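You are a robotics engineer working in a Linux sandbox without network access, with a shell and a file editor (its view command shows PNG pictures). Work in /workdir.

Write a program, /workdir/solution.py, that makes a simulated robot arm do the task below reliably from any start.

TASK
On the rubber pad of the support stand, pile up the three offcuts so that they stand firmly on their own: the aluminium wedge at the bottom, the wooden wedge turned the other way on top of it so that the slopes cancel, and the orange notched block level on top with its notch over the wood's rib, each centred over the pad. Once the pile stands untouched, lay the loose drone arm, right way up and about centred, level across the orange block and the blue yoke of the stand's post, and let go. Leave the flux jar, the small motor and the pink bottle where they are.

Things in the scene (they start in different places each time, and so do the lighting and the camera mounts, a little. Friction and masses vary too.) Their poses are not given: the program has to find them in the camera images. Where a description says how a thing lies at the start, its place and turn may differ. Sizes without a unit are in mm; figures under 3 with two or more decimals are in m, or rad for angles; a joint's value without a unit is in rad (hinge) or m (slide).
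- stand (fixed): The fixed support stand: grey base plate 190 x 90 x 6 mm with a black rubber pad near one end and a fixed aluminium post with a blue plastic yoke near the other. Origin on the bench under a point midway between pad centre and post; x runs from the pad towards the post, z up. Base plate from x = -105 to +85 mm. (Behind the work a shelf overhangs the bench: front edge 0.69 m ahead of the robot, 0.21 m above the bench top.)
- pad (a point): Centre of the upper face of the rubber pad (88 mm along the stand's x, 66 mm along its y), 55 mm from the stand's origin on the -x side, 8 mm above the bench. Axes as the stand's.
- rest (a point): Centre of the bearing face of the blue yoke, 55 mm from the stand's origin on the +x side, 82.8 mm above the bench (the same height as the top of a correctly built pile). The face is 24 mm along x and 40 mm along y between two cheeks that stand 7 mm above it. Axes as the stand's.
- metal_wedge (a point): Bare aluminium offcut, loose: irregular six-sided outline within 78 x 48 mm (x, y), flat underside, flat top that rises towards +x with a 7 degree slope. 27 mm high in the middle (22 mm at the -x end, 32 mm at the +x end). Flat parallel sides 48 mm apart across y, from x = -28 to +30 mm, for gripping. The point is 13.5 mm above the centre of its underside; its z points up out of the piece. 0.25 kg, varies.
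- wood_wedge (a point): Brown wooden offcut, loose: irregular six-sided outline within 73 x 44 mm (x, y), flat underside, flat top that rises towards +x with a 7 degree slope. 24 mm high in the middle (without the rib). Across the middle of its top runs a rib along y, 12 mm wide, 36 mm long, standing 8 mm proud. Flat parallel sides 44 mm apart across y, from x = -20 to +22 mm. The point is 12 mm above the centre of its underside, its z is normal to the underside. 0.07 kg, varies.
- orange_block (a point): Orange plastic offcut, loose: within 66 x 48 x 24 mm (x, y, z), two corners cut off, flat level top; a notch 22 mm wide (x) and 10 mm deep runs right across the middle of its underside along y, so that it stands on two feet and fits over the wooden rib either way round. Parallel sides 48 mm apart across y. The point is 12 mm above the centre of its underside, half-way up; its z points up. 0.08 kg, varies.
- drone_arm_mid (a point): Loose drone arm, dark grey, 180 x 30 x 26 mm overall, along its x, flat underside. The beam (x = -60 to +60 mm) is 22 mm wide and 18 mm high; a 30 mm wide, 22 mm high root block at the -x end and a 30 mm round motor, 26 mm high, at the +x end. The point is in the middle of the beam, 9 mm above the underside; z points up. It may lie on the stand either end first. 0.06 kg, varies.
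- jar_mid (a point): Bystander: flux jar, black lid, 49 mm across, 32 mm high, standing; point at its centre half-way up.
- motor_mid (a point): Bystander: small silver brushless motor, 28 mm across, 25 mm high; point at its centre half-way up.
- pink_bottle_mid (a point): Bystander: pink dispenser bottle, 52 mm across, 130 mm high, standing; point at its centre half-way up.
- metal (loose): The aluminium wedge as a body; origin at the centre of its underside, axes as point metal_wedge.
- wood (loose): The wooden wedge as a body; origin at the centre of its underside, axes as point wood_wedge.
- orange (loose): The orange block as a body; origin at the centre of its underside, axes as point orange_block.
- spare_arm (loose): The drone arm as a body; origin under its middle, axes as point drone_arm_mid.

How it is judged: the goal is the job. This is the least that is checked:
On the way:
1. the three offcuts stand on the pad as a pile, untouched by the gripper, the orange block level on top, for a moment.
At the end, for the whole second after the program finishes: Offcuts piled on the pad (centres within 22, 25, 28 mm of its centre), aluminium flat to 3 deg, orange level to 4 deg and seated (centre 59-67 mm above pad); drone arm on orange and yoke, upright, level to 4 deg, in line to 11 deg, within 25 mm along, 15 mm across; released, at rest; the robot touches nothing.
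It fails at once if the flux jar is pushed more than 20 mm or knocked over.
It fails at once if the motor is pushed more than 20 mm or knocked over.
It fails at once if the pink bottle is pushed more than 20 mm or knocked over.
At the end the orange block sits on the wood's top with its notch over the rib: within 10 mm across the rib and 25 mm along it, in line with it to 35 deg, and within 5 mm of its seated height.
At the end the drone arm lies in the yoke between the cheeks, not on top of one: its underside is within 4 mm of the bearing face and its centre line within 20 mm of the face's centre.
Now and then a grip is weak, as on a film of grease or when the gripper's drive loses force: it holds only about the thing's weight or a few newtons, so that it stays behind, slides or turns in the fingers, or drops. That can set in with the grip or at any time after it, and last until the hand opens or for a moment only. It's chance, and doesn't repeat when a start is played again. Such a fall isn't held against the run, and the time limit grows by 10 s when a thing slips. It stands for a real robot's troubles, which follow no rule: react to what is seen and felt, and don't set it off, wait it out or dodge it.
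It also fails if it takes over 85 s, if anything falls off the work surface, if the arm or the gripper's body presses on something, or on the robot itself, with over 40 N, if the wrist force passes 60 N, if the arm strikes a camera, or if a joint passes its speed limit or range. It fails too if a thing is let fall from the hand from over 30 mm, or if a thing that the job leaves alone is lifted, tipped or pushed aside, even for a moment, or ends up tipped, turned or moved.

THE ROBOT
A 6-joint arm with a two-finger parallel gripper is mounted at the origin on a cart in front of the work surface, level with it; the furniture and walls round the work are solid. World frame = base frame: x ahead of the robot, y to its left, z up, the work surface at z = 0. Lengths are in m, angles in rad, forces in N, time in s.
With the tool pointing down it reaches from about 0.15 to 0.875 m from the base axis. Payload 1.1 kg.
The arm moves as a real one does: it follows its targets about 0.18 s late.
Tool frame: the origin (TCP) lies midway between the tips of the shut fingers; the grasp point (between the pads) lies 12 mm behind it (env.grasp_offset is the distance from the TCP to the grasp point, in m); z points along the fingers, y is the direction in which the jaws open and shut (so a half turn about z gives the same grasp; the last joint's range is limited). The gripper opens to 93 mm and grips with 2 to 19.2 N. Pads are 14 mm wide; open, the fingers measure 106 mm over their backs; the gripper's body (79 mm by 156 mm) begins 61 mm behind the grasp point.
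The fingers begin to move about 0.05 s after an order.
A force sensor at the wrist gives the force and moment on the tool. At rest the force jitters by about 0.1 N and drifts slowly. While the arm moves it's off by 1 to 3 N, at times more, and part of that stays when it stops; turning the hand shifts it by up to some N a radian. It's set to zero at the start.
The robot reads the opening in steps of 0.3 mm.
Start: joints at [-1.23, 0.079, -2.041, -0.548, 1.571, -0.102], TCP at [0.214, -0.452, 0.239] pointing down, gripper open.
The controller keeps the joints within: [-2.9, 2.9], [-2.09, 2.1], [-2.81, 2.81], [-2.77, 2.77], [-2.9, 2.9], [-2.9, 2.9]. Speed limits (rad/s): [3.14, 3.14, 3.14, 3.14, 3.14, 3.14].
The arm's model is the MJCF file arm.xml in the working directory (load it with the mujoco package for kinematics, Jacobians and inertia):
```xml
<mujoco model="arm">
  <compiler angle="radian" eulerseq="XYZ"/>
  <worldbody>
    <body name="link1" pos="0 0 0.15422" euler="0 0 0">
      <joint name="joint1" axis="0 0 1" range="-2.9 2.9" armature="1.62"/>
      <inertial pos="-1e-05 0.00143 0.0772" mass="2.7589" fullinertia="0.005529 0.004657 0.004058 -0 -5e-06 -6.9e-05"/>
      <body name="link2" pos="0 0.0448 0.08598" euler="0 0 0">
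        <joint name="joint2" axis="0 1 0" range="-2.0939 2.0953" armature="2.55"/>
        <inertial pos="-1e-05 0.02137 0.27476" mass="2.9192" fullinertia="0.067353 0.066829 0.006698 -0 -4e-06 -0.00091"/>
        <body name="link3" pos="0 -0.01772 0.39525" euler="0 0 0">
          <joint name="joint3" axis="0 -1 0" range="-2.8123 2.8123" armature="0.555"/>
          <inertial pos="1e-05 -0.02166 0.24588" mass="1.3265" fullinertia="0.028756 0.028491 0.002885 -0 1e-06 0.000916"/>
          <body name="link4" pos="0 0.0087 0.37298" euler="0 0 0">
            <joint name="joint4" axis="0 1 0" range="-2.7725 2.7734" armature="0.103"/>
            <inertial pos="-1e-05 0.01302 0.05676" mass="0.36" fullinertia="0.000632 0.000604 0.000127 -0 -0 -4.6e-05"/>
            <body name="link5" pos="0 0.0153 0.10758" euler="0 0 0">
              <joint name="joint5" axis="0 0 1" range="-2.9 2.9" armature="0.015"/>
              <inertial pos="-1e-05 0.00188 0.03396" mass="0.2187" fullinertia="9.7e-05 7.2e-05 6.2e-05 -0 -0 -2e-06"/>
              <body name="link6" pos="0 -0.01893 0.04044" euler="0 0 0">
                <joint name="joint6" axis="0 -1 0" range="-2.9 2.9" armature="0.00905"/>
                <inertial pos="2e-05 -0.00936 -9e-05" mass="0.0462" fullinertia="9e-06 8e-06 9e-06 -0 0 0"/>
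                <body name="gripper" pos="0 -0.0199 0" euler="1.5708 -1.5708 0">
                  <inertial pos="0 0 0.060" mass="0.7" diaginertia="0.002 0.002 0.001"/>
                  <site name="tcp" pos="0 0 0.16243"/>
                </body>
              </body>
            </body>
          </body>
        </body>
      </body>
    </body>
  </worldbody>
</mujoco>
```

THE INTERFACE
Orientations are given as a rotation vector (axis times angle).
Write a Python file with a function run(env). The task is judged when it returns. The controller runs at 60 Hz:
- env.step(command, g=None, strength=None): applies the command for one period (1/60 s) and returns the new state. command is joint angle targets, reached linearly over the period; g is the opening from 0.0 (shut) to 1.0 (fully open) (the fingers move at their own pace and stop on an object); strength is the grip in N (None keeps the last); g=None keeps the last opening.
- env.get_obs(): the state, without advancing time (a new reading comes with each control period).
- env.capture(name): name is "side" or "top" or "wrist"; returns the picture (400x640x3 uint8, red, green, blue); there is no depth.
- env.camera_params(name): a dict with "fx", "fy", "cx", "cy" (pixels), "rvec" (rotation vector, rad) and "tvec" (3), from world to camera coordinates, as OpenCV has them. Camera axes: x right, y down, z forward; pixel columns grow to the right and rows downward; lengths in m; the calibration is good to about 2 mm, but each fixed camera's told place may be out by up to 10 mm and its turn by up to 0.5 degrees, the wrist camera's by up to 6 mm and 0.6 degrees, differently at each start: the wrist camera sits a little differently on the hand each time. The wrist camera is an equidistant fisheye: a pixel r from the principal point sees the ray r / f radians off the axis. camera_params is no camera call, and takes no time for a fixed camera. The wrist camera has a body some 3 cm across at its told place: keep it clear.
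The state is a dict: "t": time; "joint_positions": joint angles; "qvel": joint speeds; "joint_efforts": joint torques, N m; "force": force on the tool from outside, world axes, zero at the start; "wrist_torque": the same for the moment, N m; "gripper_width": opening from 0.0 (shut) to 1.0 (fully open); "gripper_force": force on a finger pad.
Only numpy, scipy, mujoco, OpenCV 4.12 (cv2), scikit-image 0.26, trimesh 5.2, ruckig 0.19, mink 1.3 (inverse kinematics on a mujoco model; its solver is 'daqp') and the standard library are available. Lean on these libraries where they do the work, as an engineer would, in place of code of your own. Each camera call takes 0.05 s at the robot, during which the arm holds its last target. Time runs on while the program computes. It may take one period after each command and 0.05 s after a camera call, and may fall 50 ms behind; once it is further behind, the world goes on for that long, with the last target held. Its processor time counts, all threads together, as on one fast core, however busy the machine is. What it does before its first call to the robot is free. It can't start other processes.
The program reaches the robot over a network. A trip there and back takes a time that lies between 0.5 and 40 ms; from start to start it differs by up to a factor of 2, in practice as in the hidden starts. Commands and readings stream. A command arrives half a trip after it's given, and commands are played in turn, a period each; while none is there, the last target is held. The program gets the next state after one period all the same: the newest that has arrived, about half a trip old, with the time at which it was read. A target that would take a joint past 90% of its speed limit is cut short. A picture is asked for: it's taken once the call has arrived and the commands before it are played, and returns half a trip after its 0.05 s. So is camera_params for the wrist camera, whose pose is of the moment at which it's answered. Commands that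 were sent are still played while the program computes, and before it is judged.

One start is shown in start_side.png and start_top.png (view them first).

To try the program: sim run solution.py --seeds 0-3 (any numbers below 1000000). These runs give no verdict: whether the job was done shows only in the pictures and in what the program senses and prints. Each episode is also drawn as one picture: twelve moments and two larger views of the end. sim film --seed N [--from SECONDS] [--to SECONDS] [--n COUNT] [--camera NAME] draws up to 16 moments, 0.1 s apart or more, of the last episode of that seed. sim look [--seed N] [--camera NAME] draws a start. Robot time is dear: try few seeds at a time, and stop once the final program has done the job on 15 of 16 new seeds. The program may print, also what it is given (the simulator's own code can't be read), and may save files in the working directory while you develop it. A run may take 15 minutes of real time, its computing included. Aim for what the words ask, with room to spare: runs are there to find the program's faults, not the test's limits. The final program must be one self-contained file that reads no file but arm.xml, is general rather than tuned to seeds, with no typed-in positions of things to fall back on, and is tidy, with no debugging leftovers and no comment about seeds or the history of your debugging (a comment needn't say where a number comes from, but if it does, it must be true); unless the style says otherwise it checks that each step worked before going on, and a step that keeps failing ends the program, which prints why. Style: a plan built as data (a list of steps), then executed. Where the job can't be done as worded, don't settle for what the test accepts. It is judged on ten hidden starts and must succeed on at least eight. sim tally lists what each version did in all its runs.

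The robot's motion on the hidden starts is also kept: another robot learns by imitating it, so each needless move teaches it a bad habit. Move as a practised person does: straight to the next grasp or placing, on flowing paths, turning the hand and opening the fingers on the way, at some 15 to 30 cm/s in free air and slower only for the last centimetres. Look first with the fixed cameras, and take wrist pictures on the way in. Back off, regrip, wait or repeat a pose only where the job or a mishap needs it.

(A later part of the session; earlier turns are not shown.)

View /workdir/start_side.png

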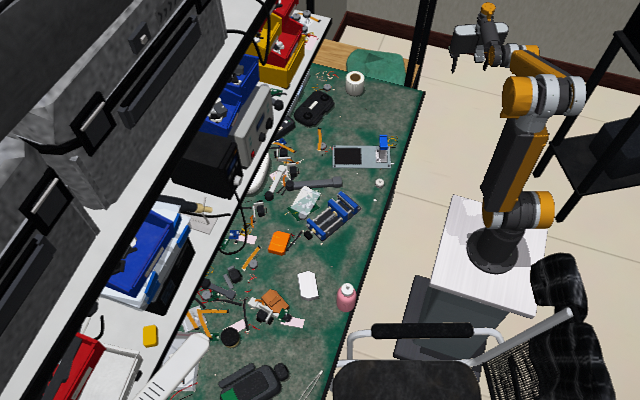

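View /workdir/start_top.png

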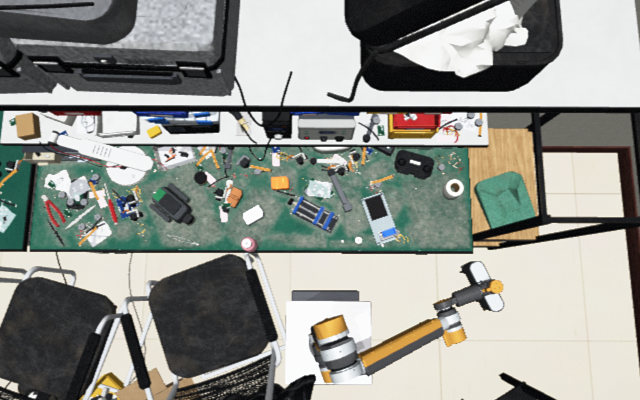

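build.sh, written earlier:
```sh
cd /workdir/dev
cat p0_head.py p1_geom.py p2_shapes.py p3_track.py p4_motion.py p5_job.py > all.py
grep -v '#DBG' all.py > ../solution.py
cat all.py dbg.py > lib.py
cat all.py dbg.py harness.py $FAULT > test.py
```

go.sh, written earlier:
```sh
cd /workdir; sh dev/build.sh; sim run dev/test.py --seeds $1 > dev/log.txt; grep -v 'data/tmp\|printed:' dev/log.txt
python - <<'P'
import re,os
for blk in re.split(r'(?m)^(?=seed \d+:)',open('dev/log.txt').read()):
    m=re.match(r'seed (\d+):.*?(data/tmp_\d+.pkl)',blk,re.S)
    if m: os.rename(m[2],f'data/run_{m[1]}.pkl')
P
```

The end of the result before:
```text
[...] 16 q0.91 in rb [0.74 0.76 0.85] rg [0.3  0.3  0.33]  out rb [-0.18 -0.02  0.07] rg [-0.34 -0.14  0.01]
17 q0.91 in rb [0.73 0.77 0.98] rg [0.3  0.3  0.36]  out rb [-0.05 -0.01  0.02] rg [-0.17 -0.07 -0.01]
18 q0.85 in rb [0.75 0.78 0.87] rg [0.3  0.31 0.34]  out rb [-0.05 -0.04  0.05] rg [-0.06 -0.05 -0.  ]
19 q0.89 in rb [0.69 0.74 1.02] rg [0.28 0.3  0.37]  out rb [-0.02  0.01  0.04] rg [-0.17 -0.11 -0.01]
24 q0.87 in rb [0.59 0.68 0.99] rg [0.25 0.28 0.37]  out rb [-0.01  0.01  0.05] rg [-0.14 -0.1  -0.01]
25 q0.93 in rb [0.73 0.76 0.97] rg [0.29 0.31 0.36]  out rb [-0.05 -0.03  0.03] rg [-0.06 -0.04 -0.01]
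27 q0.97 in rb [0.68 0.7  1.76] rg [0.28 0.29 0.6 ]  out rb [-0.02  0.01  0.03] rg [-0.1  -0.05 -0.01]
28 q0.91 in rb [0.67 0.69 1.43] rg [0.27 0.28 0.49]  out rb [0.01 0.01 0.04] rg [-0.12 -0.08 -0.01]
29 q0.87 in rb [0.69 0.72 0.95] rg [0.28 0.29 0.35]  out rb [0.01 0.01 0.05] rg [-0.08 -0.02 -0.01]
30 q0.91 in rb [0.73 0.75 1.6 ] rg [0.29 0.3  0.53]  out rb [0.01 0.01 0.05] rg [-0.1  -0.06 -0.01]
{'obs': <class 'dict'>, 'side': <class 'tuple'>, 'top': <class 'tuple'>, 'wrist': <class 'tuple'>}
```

```bash
cd /workdir && export OMP_NUM_THREADS=1 OPENBLAS_NUM_THREADS=1; python dev/chroma.py orange 103 18; ls dev; cat dev/t_det.py; python - <<'P'
import pickle,numpy as np,cv2
R=[]
for s in range(80):
    d=pickle.load(open(f'data/start_{s}.pkl','rb'));im=d['wrist'][0].astype(float)
    if s==0:cv2.imwrite('pics/w.png',d['wrist'][0][...,::-1])
    R.append(np.r_[np.median(im[370:395,200:440].reshape(-1,3),0), np.median(im[:280].reshape(-1,3),0)])
print(np.percentile(R,(0,10,50,90,100),axis=0))
import sys;sys.path.insert(0,'dev')
from show import *
for s in 103,18:
    im=load(s)['views'][0].rgb;print(np.median(im[370:395,200:440].reshape(-1,3),0), np.median(im[:280].reshape(-1,3),0))
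P
```

```text
seed 103
3 q0.42 in rb [-0.01  0.05  2.49] rg [-0.13 -0.02  0.44]  out rb [-0.1   0.01  0.31] rg [-0.27 -0.09  0.05]
4 q0.46 in rb [-0.    0.07  2.49] rg [-0.12  0.03  0.44]  out rb [-0.13  0.03  0.48] rg [-0.26 -0.08  0.09]
6 q0.48 in rb [0.04 0.08 2.46] rg [-0.12  0.04  0.46]  out rb [-0.06  0.03  0.81] rg [-0.22 -0.06  0.2 ]
18 q0.87 in rb [2.1  2.27 2.48] rg [0.29 0.32 0.48]  out rb [-0.07  0.02  0.18] rg [-0.25 -0.13  0.05]
19 q0.87 in rb [1.14 1.37 2.45] rg [0.45 0.48 0.58]  out rb [0.02 0.04 0.15] rg [-0.1  -0.08  0.01]
20 q0.81 in rb [1.11 1.48 2.37] rg [0.47 0.52 0.59]  out rb [-0.27 -0.05  0.26] rg [-0.44 -0.18  0.31]
21 q0.87 in rb [1.17 1.44 2.2 ] rg [0.48 0.51 0.61]  out rb [-0.18 -0.06  0.17] rg [-0.33 -0.15  0.1 ]
22 q0.84 in rb [1.19 1.27 2.22] rg [0.48 0.5  0.61]  out rb [-0.06  0.01  0.71] rg [-0.12 -0.08  0.29]
23 q0.73 in rb [0.93 1.1  2.33] rg [0.44 0.46 0.62]  out rb [-0.06 -0.03  0.54] rg [-0.12 -0.09  0.25]
24 q0.73 in rb [0.94 1.09 2.33] rg [0.45 0.47 0.61]  out rb [-0.06 -0.03  0.53] rg [-0.13 -0.08  0.24]
25 q0.89 in rb [1.37 1.52 2.47] rg [0.51 0.53 0.61]  out rb [-0.02  0.04  0.19] rg [-0.16 -0.07 -0.01]
26 q0.95 in rb [1.33 2.17 2.49] rg [0.48 0.51 0.59]  out rb [-0.03  0.04  0.14] rg [-0.22 -0.09 -0.  ]
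27 q0.80 in rb [1.   1.59 2.5 ] rg [0.36 0.42 0.52]  out rb [-0.08  0.01  0.08] rg [-0.26 -0.13 -0.04]
28 q0.80 in rb [1.04 1.13 2.51] rg [0.4  0.41 0.54]  out rb [-0.12  0.    0.11] rg [-0.3  -0.12 -0.01]
32 q0.84 in rb [1.   1.66 2.51] rg [0.34 0.39 0.55]  out rb [-0.07  0.02  0.12] rg [-0.24 -0.12 -0.02]
33 q0.79 in rb [1.52 2.23 2.5 ] rg [0.37 0.49 0.58]  out rb [-0.03  0.04  0.15] rg [-0.21 -0.09  0.01]
34 q0.94 in rb [1.42 1.57 2.43] rg [0.51 0.53 0.6 ]  out rb [-0.23  0.01  0.22] rg [-0.42 -0.13  0.07]
35 q0.92 in rb [1.26 1.35 2.45] rg [0.5  0.51 0.6 ]  out rb [-0.07  0.09  0.88] rg [-0.08 -0.02  0.35]
36 q0.87 in rb [1.22 1.3  2.46] rg [0.5  0.51 0.6 ]  out rb [-0.06 -0.02  0.81] rg [-0.08 -0.05  0.33]
37 q0.81 in rb [1.11 1.16 2.47] rg [0.41 0.46 0.59]  out rb [-0.06 -0.04  0.52] rg [-0.15 -0.09  0.23]
38 q0.78 in rb [1.06 1.18 2.48] rg [0.43 0.44 0.49]  out rb [-0.06 -0.03  0.63] rg [-0.16 -0.11  0.26]
39 q0.78 in rb [0.61 0.98 2.5 ] rg [0.26 0.38 0.51]  out rb [-0.06  0.04  0.74] rg [-0.12 -0.06  0.26]
40 q0.75 in rb [0.86 1.21 2.46] rg [0.4  0.42 0.52]  out rb [-0.06 -0.05  0.65] rg [-0.15 -0.09  0.27]
41 q0.91 in rb [2.18 2.3  2.51] rg [0.47 0.5  0.59]  out rb [-0.05 -0.01  0.27] rg [-0.1  -0.05  0.13]
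seed 18
1 q0.77 in rb [1.67 2.01 2.51] rg [0.52 0.58 0.65]  out rb [-0.52 -0.1   0.06] rg [-0.73 -0.26 -0.06]
2 q0.87 in rb [1.98 2.16 2.54] rg [0.49 0.51 0.61]  out rb [-0.47 -0.12  0.25] rg [-0.68 -0.29  0.07]
3 q0.81 in rb [1.26 1.67 2.35] rg [0.47 0.58 0.63]  out rb [-0.45 -0.17  0.05] rg [-0.68 -0.34 -0.07]
4 q0.76 in rb [0.05 1.78 2.44] rg [-0.17  0.59  0.63]  out rb [-0.43 -0.14  0.06] rg [-0.64 -0.3  -0.06]
10 q0.84 in rb [1.88 1.96 2.48] rg [0.52 0.55 0.63]  out rb [-0.46 -0.1   0.07] rg [-0.7  -0.26 -0.02]
11 q0.87 in rb [1.94 2.01 2.53] rg [0.57 0.57 0.64]  out rb [-0.41 -0.08  0.08] rg [-0.62 -0.24 -0.03]
13 q0.89 in rb [1.63 1.72 2.5 ] rg [0.51 0.59 0.65]  out rb [-0.46 -0.09  0.06] rg [-0.68 -0.25 -0.06]
21 q0.92 in rb [1.85 1.96 2.54] rg [0.52 0.55 0.63]  out rb [-0.33 -0.08  0.15] rg [-0.53 -0.23 -0.01]
22 q0.87 in rb [1.63 1.82 2.48] rg [0.57 0.61 0.64]  out rb [-0.34 -0.1   0.05] rg [-0.52 -0.25 -0.07]
23 q0.89 in rb [1.74 1.86 2.51] rg [0.59 0.6  0.63]  out rb [-0.46 -0.02  0.08] rg [-0.65 -0.16  0.05]
24 q0.91 in rb [1.67 1.76 2.44] rg [0.59 0.61 0.64]  out rb [-0.32 -0.06  0.06] rg [-0.51 -0.2   0.02]
25 q0.91 in rb [1.79 1.83 2.46] rg [0.59 0.61 0.64]  out rb [-1.26 -0.02  0.84] rg [-0.73 -0.13  0.32]
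26 q0.90 in rb [1.8  1.9  2.48] rg [0.58 0.6  0.63]  out rb [-0.05 -0.05  0.79] rg [-0.06 -0.06  0.31]
27 q0.80 in rb [1.6  1.79 2.52] rg [0.54 0.6  0.64]  out rb [-0.02  0.01  0.76] rg [-0.15 -0.11  0.3 ]
28 q0.82 in rb [1.66 1.78 2.47] rg [0.56 0.6  0.65]  out rb [-0.01  0.02  0.78] rg [-0.16 -0.13  0.31]
29 q0.73 in rb [0.87 1.64 1.96] rg [0.33 0.58 0.65]  out rb [0.05 0.49 0.86] rg [-0.08  0.18  0.33]
30 q0.80 in rb [1.65 1.8  2.5 ] rg [0.57 0.6  0.66]  out rb [-0.    0.02  0.77] rg [-0.15 -0.12  0.31]
31 q0.93 in rb [1.76 1.85 2.48] rg [0.56 0.59 0.63]  out rb [-0.05 -0.04  0.12] rg [-0.11 -0.08 -0.02]
a1.py
a2.py
a3.py
a4.py
a5.py
a6.py
a7.py
a8.py
all.py
build.sh
c1
c2
calib.py
chroma.py
dbg.py
ed.py
ends.py
fa.py
fc.py
go.sh
grab.py
harness.py
lead.py
lib.py
log.txt
ortho.py
p0_head.py
p1_geom.py
p2_shapes.py
p3_track.py
p4_motion.py
p5_job.py
probe.py
show.py
sum.py
survey.py
t_det.py
t_plan.py
t_trk.py
test.py
trace.py
which
zoom.py
import pickle,time,sys;sys.path.insert(0,'dev')
from lib import *
from ortho import ortho
class Env:
    def __init__(s,d):s.d=d
    def capture(s,n):return s.d[n][0]
    def camera_params(s,n):return s.d[n][1]
ims=[];S=[]
for s in range(80):
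    d=pickle.load(open(f'data/start_{s}.pkl','rb'));o=Overview(Env(d));im=ortho(*d['top'],res=.0016,x0=.32,y1=.53);row=[]
    for n in o.LOOKS:
        T=o.find(n);sc=o.scores.max(0);sc[np.linalg.norm(BENCH-T[:3,3],axis=2)<(.12 if n=='drone arm' else .07)]=0;row.append((o.score,sc.max()))
        for p in SHAPES[n]:
            c=apply(T,p.corners[:len(p.corners)//2]);cv2.polylines(im,[np.int32(np.c_[.53-c[:,1],.75-c[:,0]]/.0016)],True,(255,0,0))
    cv2.putText(im,str(s),(3,25),0,.9,(255,255,0),2);ims.append(im);S.append(row)
S=np.array(S);m=1-S[...,1]/S[...,0];print(list(o.LOOKS));print(S[...,0].min(0),S[...,1].max(0),m.min(0),m.argmin(0))
sel=list(dict.fromkeys(np.r_[np.argsort(m,0)[:2].ravel(),np.argsort(S[...,0],0)[:4].ravel()]))[:18]
for s in sel:print(s,S[s].round(2).tolist().__repr__()[:0],*['%.2f/%.2f'%tuple(a) for a in S[s]])
cv2.imwrite('pics/o.png',np.vstack([np.hstack([ims[k] for k in sel[i:i+3]]) for i in range(0,len(sel)//3*3,3)])[...,::-1])
[[ 22.   22.   22.  115.  115.   99. ]
 [ 24.   24.9  25.  117.  116.  103.9]
 [ 28.   28.   28.  124.  121.  110. ]
 [ 35.1  35.2  35.1 131.  128.  116.1]
 [ 51.   53.   49.5 138.  133.  120. ]]
[22. 23. 23.] [121. 120. 114.]
[55. 56. 53.] [123. 112.  99.]
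```

```bash
cd /workdir && export OMP_NUM_THREADS=1 OPENBLAS_NUM_THREADS=1; cat > dev/t_cue.py <<'P'
import sys;sys.path.insert(0,'dev')
from show import *
lib.OVERLAY=False
class Env:
    def __init__(s,d):s.d=d
    def capture(s,n):return s.d[n][0]
    def camera_params(s,n):return s.d[n][1]
for s in 1103,18:
  d=load(s)
  for name in 'wood','orange':
    print(s,name,*['%.2f'%tr.fit(v,n,tr.poses[n] if tr.quality[n] else f.pose,NUDGED).quality for tr,v,n,f,su in d['recs'] if n==name])
E=[]
for s in range(80):
    o=Overview(Env(pickle.load(open(f'data/start_{s}.pkl','rb'))));F={n:o.find(n) for n in o.LOOKS}
    E.append(sum(facing(shot,'wood',F['wood']) for shot in o.shots))
print(np.round(E).astype(int));np.save(sys.argv[1],E)
P
python dev/t_cue.py /tmp/a.npy
PYTHONPATH=dev python - <<'P'
from ed import *
ed('p2_shapes','BROWN = (Cue((1, 0, -1), 0.25, 1.1, 0.45),)','BROWN = (Cue((1, 0, -1), 0.1, 0.52, 0.34),)')
ed('p2_shapes','ORANGE = (Cue((1, 0, -1), 0.7, 2.2, 0.55),)','ORANGE = (Cue((1, 0, -1), 0.65, 1.7, 0.5), Cue((1, -1, 0), 0.32, 0.5, 0.15))')
P
sh dev/build.sh; python dev/t_cue.py /tmp/b.npy; python -c "
import numpy as np
a,b=np.load('/tmp/a.npy'),np.load('/tmp/b.npy');print(np.sort(b*np.sign(a))[:15].round(),np.sort(abs(a))[:15].round(),np.median(abs(a)),np.median(abs(b)))"
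```

```text
1103 wood 0.90 0.89 0.87 0.93 0.83 0.48 0.68 0.63 0.43 0.26 0.75 0.68 0.68 0.90 0.81 0.76 0.81 0.86 0.55 0.81 0.78 0.84
1103 orange 0.41 0.47 0.45 0.88 0.87 0.80 0.86 0.84 0.74 0.74 0.89 0.95 0.80 0.79 0.84 0.80 0.93 0.90 0.88 0.81 0.78 0.79 0.75 0.91
18 wood 0.96 0.96 0.85 0.88 0.87 0.84 0.69 0.73 0.63 0.85 0.92 0.91 0.85 0.89 0.87 0.93 0.97 0.91 0.87 0.91
18 orange 0.77 0.87 0.81 0.77 0.84 0.88 0.89 0.92 0.87 0.89 0.91 0.91 0.90 0.80 0.82 0.72 0.80 0.93
[-15  20 -21  22 -23 -35  18  34 -12  -2 -17 -33 -18   6  -2  35  34  22  37 -25 -26   0 -11 -39 -23  29 -28  -4  27  36  32  26  28 -11  25 -35 -32  28 -13 -11 -26  24  26  31 -21  26  27  31 -11
  22  20  17  35 -39  30  21  24 -31 -29  34 -16  14 -12  31  30 -21 -38 -11  36  28 -21 -22 -35  -6  23  21 -19  33 -30 -17]
1103 wood 0.90 0.89 0.87 0.93 0.83 0.48 0.68 0.63 0.43 0.26 0.75 0.68 0.68 0.90 0.81 0.76 0.81 0.86 0.55 0.81 0.78 0.84
1103 orange 0.41 0.47 0.45 0.88 0.87 0.80 0.86 0.84 0.74 0.74 0.89 0.95 0.80 0.79 0.84 0.80 0.93 0.90 0.88 0.81 0.78 0.79 0.75 0.91
18 wood 0.96 0.96 0.85 0.88 0.87 0.84 0.69 0.73 0.63 0.85 0.92 0.91 0.85 0.89 0.87 0.93 0.97 0.91 0.87 0.91
18 orange 0.77 0.87 0.81 0.77 0.84 0.88 0.89 0.92 0.87 0.89 0.91 0.91 0.90 0.80 0.82 0.72 0.80 0.93
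[-15  20 -21  22 -23 -35  18  34 -12  -2 -17 -33 -18   6  -2  35  34  22  37 -25 -26   0 -11 -39 -23  29 -28  -4  27  36  32  26  28 -11  25 -35 -32  28 -13 -11 -26  24  26  31 -21  26  27  31 -11
  22  20  17  35 -39  30  21  24 -31 -29  34 -16  14 -12  31  30 -21 -38 -11  36  28 -21 -22 -35  -6  23  21 -19  33 -30 -17]
[ 0.  2.  2.  4.  6.  6. 11. 11. 11. 11. 11. 12. 12. 13. 14.] [ 0.  2.  2.  4.  6.  6. 11. 11. 11. 11. 11. 12. 12. 13. 14.] 24.30449626038781 24.30449626038781
Traceback (most recent call last):
  File "<stdin>", line 2, in <module>
  File "/workdir/dev/ed.py", line 4, in ed
    assert s.count(a)>=1,(f,a)
           ^^^^^^^^^^^^^
AssertionError: ('dev/p2_shapes.py', 'BROWN = (Cue((1, 0, -1), 0.25, 1.1, 0.45),)')
```

```bash
cd /workdir && export OMP_NUM_THREADS=1 OPENBLAS_NUM_THREADS=1; PYTHONPATH=dev python - <<'P'
from ed import *
ed('p1_geom','BROWN = (Cue((1, 0, -1), 0.25, 1.1, 0.45),)','BROWN = (Cue((1, 0, -1), 0.1, 0.52, 0.34),)')
ed('p1_geom','ORANGE = (Cue((1, 0, -1), 0.7, 2.2, 0.55),)','ORANGE = (Cue((1, 0, -1), 0.65, 1.7, 0.5), Cue((1, -1, 0), 0.32, 0.5, 0.15))')
P
sh dev/build.sh; python dev/t_cue.py /tmp/b.npy; python -c "
import numpy as np
a,b=np.load('/tmp/a.npy'),np.load('/tmp/b.npy');print(np.sort(b*np.sign(a))[:15].round(),np.sort(abs(a))[:15].round(),np.median(abs(a)),np.median(abs(b)))"
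```

```text
1103 wood 0.94 0.91 0.95 0.93 0.89 0.82 0.88 0.92 0.90 0.88 0.87 0.70 0.87 0.83 0.93 0.91 0.85 0.83 0.81 0.97 0.94 0.94
1103 orange 0.51 0.51 0.52 0.88 0.87 0.86 0.86 0.84 0.86 0.87 0.89 0.95 0.81 0.80 0.86 0.81 0.93 0.90 0.90 0.82 0.78 0.79 0.79 0.91
18 wood 0.96 0.96 0.85 0.88 0.87 0.84 0.69 0.74 0.68 0.85 0.89 0.91 0.85 0.90 0.88 0.93 0.97 0.91 0.87 0.91
18 orange 0.77 0.87 0.81 0.77 0.84 0.88 0.89 0.92 0.87 0.89 0.91 0.91 0.90 0.81 0.82 0.72 0.80 0.93
[-15  20 -24  23 -23 -32  15  28 -17 -12 -18 -32 -19   7  -4  35  30  23  37 -26 -27   0 -18 -39 -32  33 -27  -7  27  35  32  29  32 -17  29 -35 -32  26 -16  15 -27  34  25  35 -24  28  28  33 -23
  29  27  19  36 -42  30  22  24 -32 -30  33 -17  18 -12  32  29 -22 -38 -14  35  24 -26 -24 -37 -12  23  28 -17  32 -33 -23]
[-15.  -0.   4.   7.   7.  12.  12.  12.  14.  15.  15.  16.  17.  17.
  17.] [ 0.  2.  2.  4.  6.  6. 11. 11. 11. 11. 11. 12. 12. 13. 14.] 24.30449626038781 26.72354194046577
```

```bash
cd /workdir && export OMP_NUM_THREADS=1 OPENBLAS_NUM_THREADS=1; python dev/zoom.py 1103 metal '[4,14,28,32]'; python - <<'P'
import sys;sys.path.insert(0,'dev')
from show import *
class Env:
    def __init__(s,d):s.d=d
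    def capture(s,n):return s.d[n][0]
    def camera_params(s,n):return s.d[n][1]
row=[]
for s in 39,21:
  o=Overview(Env(pickle.load(open(f'data/start_{s}.pkl','rb'))));F={n:o.find(n) for n in o.LOOKS};T=F['wood']
  for im,c in o.shots:
    print(facing((im,c),'wood',T))
    u=c.project(apply(inverse(c.pose),apply(T,np.array([[0,0,.02],[.05,0,.02]]))))
    p=cv2.resize(cv2.getRectSubPix(im,(45,45),tuple(u[0])),(363,363),interpolation=cv2.INTER_CUBIC)
    cv2.circle(p,tuple(np.int32(181+(u[1]-u[0])*8)),4,(255,0,255),-1);row.append(p)
cv2.imwrite('pics/o.png',np.vstack([cv2.imread('pics/o.png'),np.hstack(row)[...,::-1]]))
P
```

View /workdir/pics/o.png

```text
0.5708606650484995
14.524592315681193
-3.217480036943158
3.4017060571215936
```

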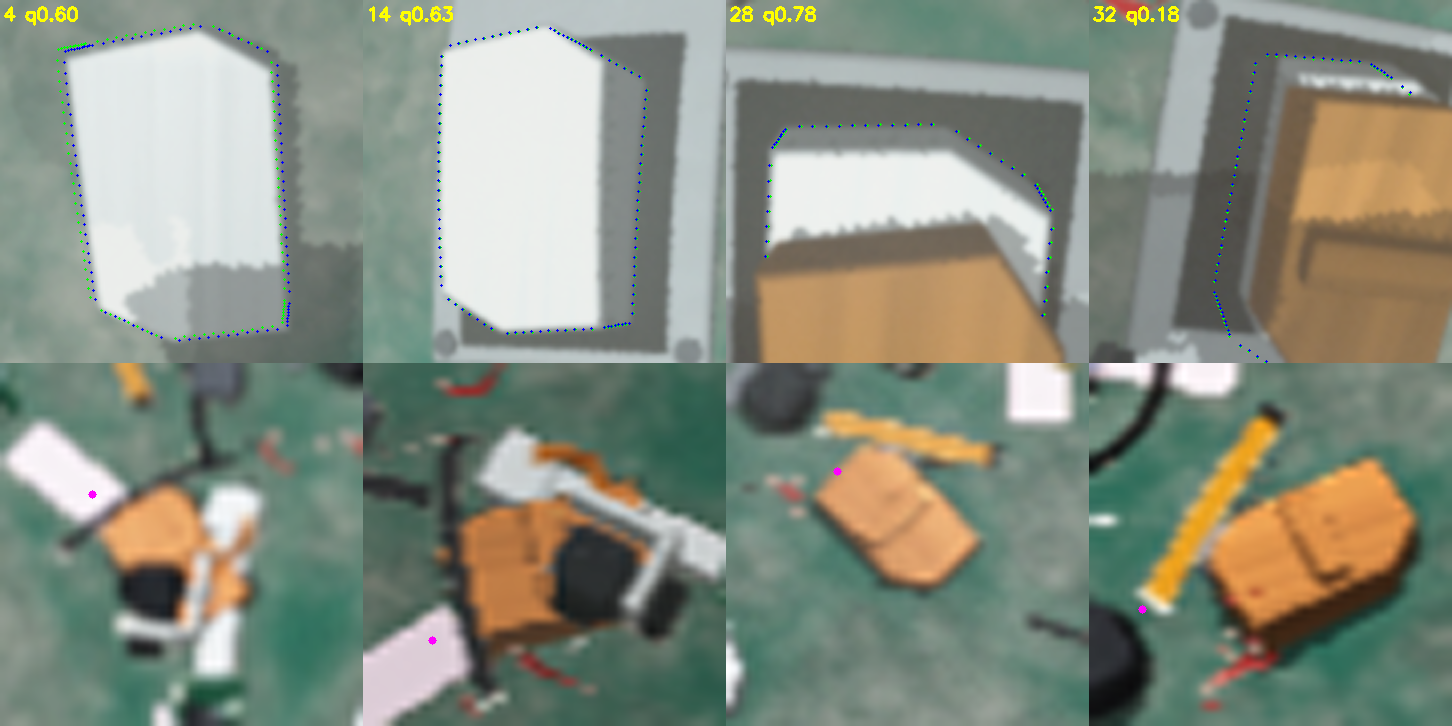

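```bash
cd /workdir && export OMP_NUM_THREADS=1 OPENBLAS_NUM_THREADS=1; PYTHONPATH=dev python - <<'P'
from ed import *
ed('p3_track','''            better = moved.quality > fit.quality + 0.08 if doubt else moved.support > fit.support + 0.22
''','''            gain = (moved.near - fit.near) / max(moved.count, fit.count, 30)
            better = moved.quality > fit.quality + 0.08 if doubt else min(gain, moved.support - fit.support) > 0.2
''')
ed('p5_job','0.02 if self.weakened and not firm else 0.006','0.012 if self.weakened and not firm else 0.006')
P
sh dev/go.sh 103,39; python dev/sum.py 103 39
```

```text
seed 103: ran (33.09 s, 0.33 s of it while the program computed)
  peaks (forces smoothed over 0.04 s; joint_speed as a share of its limit): {'wrist_N': 5.93, 'joint_speed': 0.42}
    Done after 31.2 s: the pile stands and the drone arm lies across it.
seed 39: ran (35.01 s, 0.66 s of it while the program computed)
  peaks (forces smoothed over 0.04 s; joint_speed as a share of its limit): {'wrist_N': 9.21, 'joint_speed': 0.51}
    Done after 33.1 s: the pile stands and the drone arm lies across it.
seed 39 drawn, picture: /workdir/pics/film_128_39.png
seed 103 drawn, picture: /workdir/pics/film_128_103.png
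2 run
== seed 103 end 31.1
survey bench 0.0
pick metal 0.225 h0.095 cost 3.246 w 0.048 lean 0.0 0.73,0.83/27 0.84,0.95/52 0.60,0.89/62 0.82,0.91/93 |grip 47.797 19.012 |off [ 0.028 0.127 -9.384] [-0. 0. -0.]
place metal 4.333 h0.095 cost 3.041 0.85,0.94/93 0.83,0.96/93 0.82,0.93/93 |touch 8.392 -0.372
check metal 8.542 0.91,0.97/93 |seat [-0.2 0.2 -0.2 0.2 0.1] on stand [-55.2 0.2 7.8]
pick wood 8.617 h0.095 cost 1.244 w 0.044 lean 0.0 0.94,0.97/79 |grip 43.889 19.005 |off [ 0.09 0.156 -7.762] [ 0. -0. 0.]
place wood 11.7 h0.095 cost 0.417 0.93,0.99/79 0.91,0.97/79 0.80,0.84/79 |touch 15.2 0.334
check wood 15.35 0.93,0.98/79 |seat [ 0.2 -0.3 0. -0.2 0.1] on stand [-52.7 0.9 35. ]
pick orange 15.433 h0.155 cost 7.724 w 0.048 lean 0.2 0.89,0.93/5 0.87,0.92/9 |grip 47.797 19.002 |off [ 0.782 -0.209 -7.765] [-0. 0. 0.]
place orange 20.183 h0.155 cost 0.564 0.85,0.98/18 0.87,0.98/26 0.83,0.97/35 |touch 24.692 1.143
check orange 24.842 0.88,0.98/45 |seat [0. 0.1 0.6 0. 0. ] on stand [-54.7 1.2 59.7]
pick drone arm 24.917 h0.095 cost 2.189 w 0.022 lean 0.0 0.71,0.91/86 0.68,0.91/86 |grip 21.644 19.001 |off [ 0.077 -0.163 -5.002] [-0. 0. 0.]
place drone arm 27.308 h0.095 cost 1.179 0.53,0.78/86 0.63,0.88/86 0.63,0.83/86 |touch 30.233 0.833
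withdraw drone arm 30.383
check drone arm 31.15 0.69,0.84/86 |seat [ 0.1 -0.3 0.2 0.3 0. ] on stand [-0.1 0.3 83. ]
== seed 39 end 33.0
survey bench 0.0
pick metal 0.325 h0.095 cost 9.282 w 0.048 lean 0.2 0.86,0.98/30 0.68,0.83/45 |grip 47.797 17.354 |off [-0.501 -0.034 -9.26 ] [ 0. -0. 0.]
place metal 4.567 h0.095 cost 6.662 0.77,0.90/54 0.75,0.91/62 0.73,0.83/76 |touch 8.608 -0.689
check metal 8.758 0.90,0.99/76 |seat [ 0.2 -0.1 -0.1 -0. 0.1] on stand [-55.2 0.1 7.9]
pick wood 8.833 h0.155 cost 5.61 w 0.044 lean 0.0 0.29,0.33/14 h0.0 cost 20.436 w 0.071 lean 0.0 0.41,0.44/18 0.41,0.44/22 |grip 70.944 18.425 |off [ 0.032 0.093 -7.856] [ 0. -0. 0.]
place wood 14.275 h0.155 cost 14.98 0.83,0.94/50 0.84,0.97/80 0.84,0.96/80 |touch 18.9 -0.247
check wood 19.05 0.86,0.97/80 |seat [-0.1 0.1 -0.1 -0.1 0. ] on stand [-57.7 0.5 34.9]
pick orange 19.117 h0.095 cost 2.71 w 0.048 lean 0.001 0.83,0.90/42 0.88,0.91/60 0.90,0.99/76 |grip 47.797 15.225 |off [-0.284 -0.128 -7.839] [ 0. -0. 0.]
place orange 22.517 h0.095 cost 0.518 0.95,0.99/76 0.96,1.00/76 0.96,0.99/76 |touch 26.075 1.747
check orange 26.225 0.93,0.99/76 |seat [ 0.3 -0.1 0.8 0.1 0. ] on stand [-54.8 0.4 59.2]
pick drone arm 26.292 h0.095 cost 1.186 w 0.022 lean 0.0 0.77,0.88/70 0.63,0.86/70 0.64,0.74/70 |grip 21.945 15.178 |off [-0.033 -0.211 -4.891] [-0. 0. 0.]
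place drone arm 28.983 h0.095 cost 0.437 0.67,0.87/70 0.74,0.91/70 0.74,0.91/70 |touch 32.092 0.513
withdraw drone arm 32.242
check drone arm 33.008 0.67,0.79/70 |seat [ 0.7 0.1 0.1 -0. 0. ] on stand [-0.7 -0.1 82.9]
```

```bash
cd /workdir && sh dev/build.sh && md5sum solution.py && sim run solution.py --seeds 104-109
```

```text
66312df44ca2572292c5cda968ed267c  solution.py
seed 104: ran (40.71 s, 0.23 s of it while the program computed)
  peaks (forces smoothed over 0.04 s; joint_speed as a share of its limit): {'wrist_N': 12.5, 'joint_speed': 0.5}
  printed:
    15.9 s, place: the grip on the wood went weak.
    34.7 s, place: the grip on the drone arm went weak.
    Done after 39.4 s: the pile stands and the drone arm lies across it.
seed 105: ran (32.55 s, 0.25 s of it while the program computed)
  peaks (forces smoothed over 0.04 s; joint_speed as a share of its limit): {'wrist_N': 5.92, 'joint_speed': 0.45}
  printed:
    Done after 31.2 s: the pile stands and the drone arm lies across it.
seed 106: ran (31.87 s, 0.28 s of it while the program computed)
  peaks (forces smoothed over 0.04 s; joint_speed as a share of its limit): {'wrist_N': 4.93, 'joint_speed': 0.38}
  printed:
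    Done after 30.6 s: the pile stands and the drone arm lies across it.
seed 107: ran (32.77 s, 0.25 s of it while the program computed)
  peaks (forces smoothed over 0.04 s; joint_speed as a share of its limit): {'wrist_N': 5.25, 'joint_speed': 0.27}
  printed:
    Done after 31.5 s: the pile stands and the drone arm lies across it.
seed 108: ran (34.98 s, 0.17 s of it while the program computed)
  peaks (forces smoothed over 0.04 s; joint_speed as a share of its limit): {'wrist_N': 4.06, 'joint_speed': 0.57}
  printed:
    Done after 33.7 s: the pile stands and the drone arm lies across it.
seed 109: ran (34.42 s, 0.17 s of it while the program computed)
  peaks (forces smoothed over 0.04 s; joint_speed as a share of its limit): {'wrist_N': 3.49, 'joint_speed': 0.51}
  printed:
    Done after 33.1 s: the pile stands and the drone arm lies across it.
seed 104 drawn, picture: /workdir/pics/film_134_104.png
seed 105 drawn, picture: /workdir/pics/film_134_105.png
seed 106 drawn, picture: /workdir/pics/film_134_106.png
seed 107 drawn, picture: /workdir/pics/film_134_107.png
seed 108 drawn, picture: /workdir/pics/film_134_108.png
seed 109 drawn, picture: /workdir/pics/film_134_109.png
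6 run
```

```bash
cd /workdir && sim run solution.py --seeds 110-114
```

```text
seed 110: ran (32.21 s, 0.24 s of it while the program computed)
  peaks (forces smoothed over 0.04 s; joint_speed as a share of its limit): {'wrist_N': 6.04, 'joint_speed': 0.3}
  printed:
    Done after 30.9 s: the pile stands and the drone arm lies across it.
seed 111: ran (31.72 s, 0.27 s of it while the program computed)
  peaks (forces smoothed over 0.04 s; joint_speed as a share of its limit): {'wrist_N': 7.42, 'joint_speed': 0.52}
  printed:
    Done after 30.4 s: the pile stands and the drone arm lies across it.
seed 112: ran (32.13 s, 0.19 s of it while the program computed)
  peaks (forces smoothed over 0.04 s; joint_speed as a share of its limit): {'wrist_N': 7.72, 'joint_speed': 0.38}
  printed:
    Done after 30.8 s: the pile stands and the drone arm lies across it.
seed 113: ran (33.59 s, 0.64 s of it while the program computed)
  peaks (forces smoothed over 0.04 s; joint_speed as a share of its limit): {'wrist_N': 5.01, 'joint_speed': 0.28}
  printed:
    5.5 s, place: the metal slipped out of the fingers.
    Done after 32.3 s: the pile stands and the drone arm lies across it.
seed 114: ran (35.53 s, 0.21 s of it while the program computed)
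  peaks (forces smoothed over 0.04 s; joint_speed as a share of its limit): {'wrist_N': 4.5, 'joint_speed': 0.47}
  printed:
    Done after 34.2 s: the pile stands and the drone arm lies across it.
seed 110 drawn, picture: /workdir/pics/film_139_110.png
seed 111 drawn, picture: /workdir/pics/film_139_111.png
seed 112 drawn, picture: /workdir/pics/film_139_112.png
seed 113 drawn, picture: /workdir/pics/film_139_113.png
seed 114 drawn, picture: /workdir/pics/film_139_114.png
5 run
```

```bash
cd /workdir && sim run solution.py --seeds 115-119; python - <<'P'
import cv2,glob,numpy as np
ims=[]
for s in range(104,120):
    im=cv2.imread(sorted(glob.glob(f'pics/film_*_{s}.png'))[-1])[675:1134,:600]
    c=cv2.resize(im[110:350,200:400],None,fx=1.7,fy=1.7,interpolation=cv2.INTER_CUBIC);c=(255*(c/255)**.75).astype('u1');cv2.putText(c,str(s),(3,25),0,.9,(0,0,255),2);ims.append(c)
cv2.imwrite('pics/e.png',np.vstack([np.hstack(ims[i:i+4]) for i in range(0,16,4)]))
P
sim tally | tail -4
```

View /workdir/pics/e.png

```text
seed 115: ran (36.39 s, 0.31 s of it while the program computed)
  peaks (forces smoothed over 0.04 s; joint_speed as a share of its limit): {'wrist_N': 17.78, 'joint_speed': 0.46}
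  printed:
    15.0 s, place: the grip on the wood went weak.
    Done after 35.1 s: the pile stands and the drone arm lies across it.
seed 116: ran (33.57 s, 0.32 s of it while the program computed)
  peaks (forces smoothed over 0.04 s; joint_speed as a share of its limit): {'wrist_N': 4.28, 'joint_speed': 0.31}
  printed:
    Done after 32.3 s: the pile stands and the drone arm lies across it.
seed 117: ran (33.07 s, 0.23 s of it while the program computed)
  peaks (forces smoothed over 0.04 s; joint_speed as a share of its limit): {'wrist_N': 5.94, 'joint_speed': 0.34}
  printed:
    Done after 31.8 s: the pile stands and the drone arm lies across it.
seed 118: ran (31.4 s, 0.31 s of it while the program computed)
  peaks (forces smoothed over 0.04 s; joint_speed as a share of its limit): {'wrist_N': 8.18, 'joint_speed': 0.59}
  printed:
    Done after 30.1 s: the pile stands and the drone arm lies across it.
seed 119: ran (33.66 s, 0.22 s of it while the program computed)
  peaks (forces smoothed over 0.04 s; joint_speed as a share of its limit): {'wrist_N': 4.93, 'joint_speed': 0.36}
  printed:
    Done after 32.4 s: the pile stands and the drone arm lies across it.
seed 115 drawn, picture: /workdir/pics/film_144_115.png
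seed 116 drawn, picture: /workdir/pics/film_144_116.png
seed 117 drawn, picture: /workdir/pics/film_144_117.png
seed 118 drawn, picture: /workdir/pics/film_144_118.png
seed 119 drawn, picture: /workdir/pics/film_144_119.png
5 run
version 15, solution.py: 4 runs, on seeds 100-103; peak wrist force 22 N, highest fall 2 mm, largest shift of a thing to be left alone 0 mm
version 16, dev/test.py: 1 runs, on seeds 103; peak wrist force 8 N, highest fall 0 mm, largest shift of a thing to be left alone 0 mm
version 17, dev/test.py: 2 runs, on seeds 39,103; peak wrist force 9 N, highest fall 0 mm, largest shift of a thing to be left alone 0 mm
version 18, solution.py as it stands: 16 runs, on seeds 104-119; peak wrist force 18 N, highest fall 0 mm, largest shift of a thing to be left alone 0 mm
```

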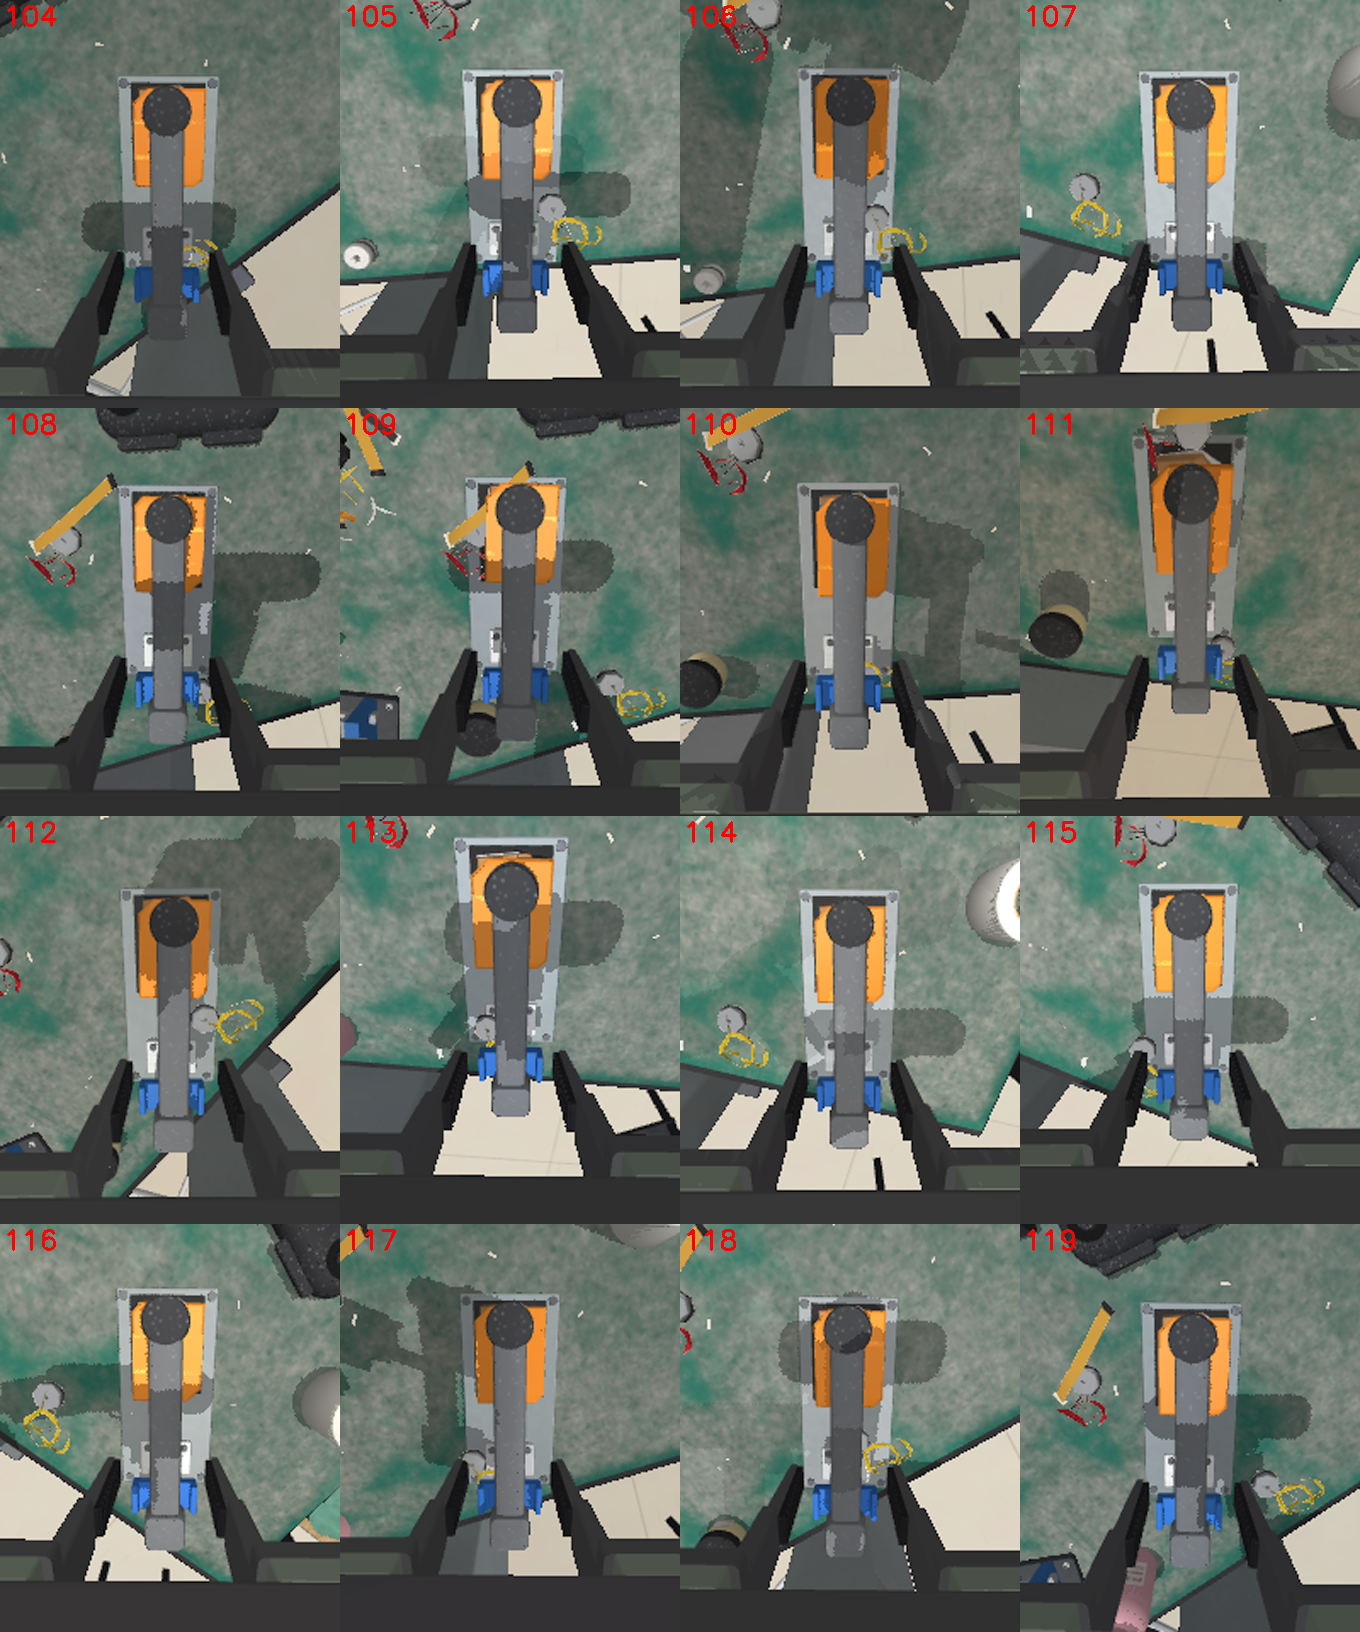

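```bash
cd /workdir && md5sum solution.py; wc -l solution.py; grep -n -i 'note(\|debug\|seed\|DBG\|open(\|pickle' solution.py; grep -n 'print(\|\.xml' solution.py
```

```text
66312df44ca2572292c5cda968ed267c  solution.py
1518 solution.py
941:        self.model = mujoco.MjModel.from_xml_path("arm.xml")
1510:            print(f"Giving up on '{step.action.__name__} {step.thing}': {reason}.")
1516:            print(f"{job.robot.state['t']:.1f} s, {step.action.__name__}: {mishap}.")
1518:    print(f"Done after {job.robot.state['t']:.1f} s: the pile stands and the drone arm lies across it.")
```

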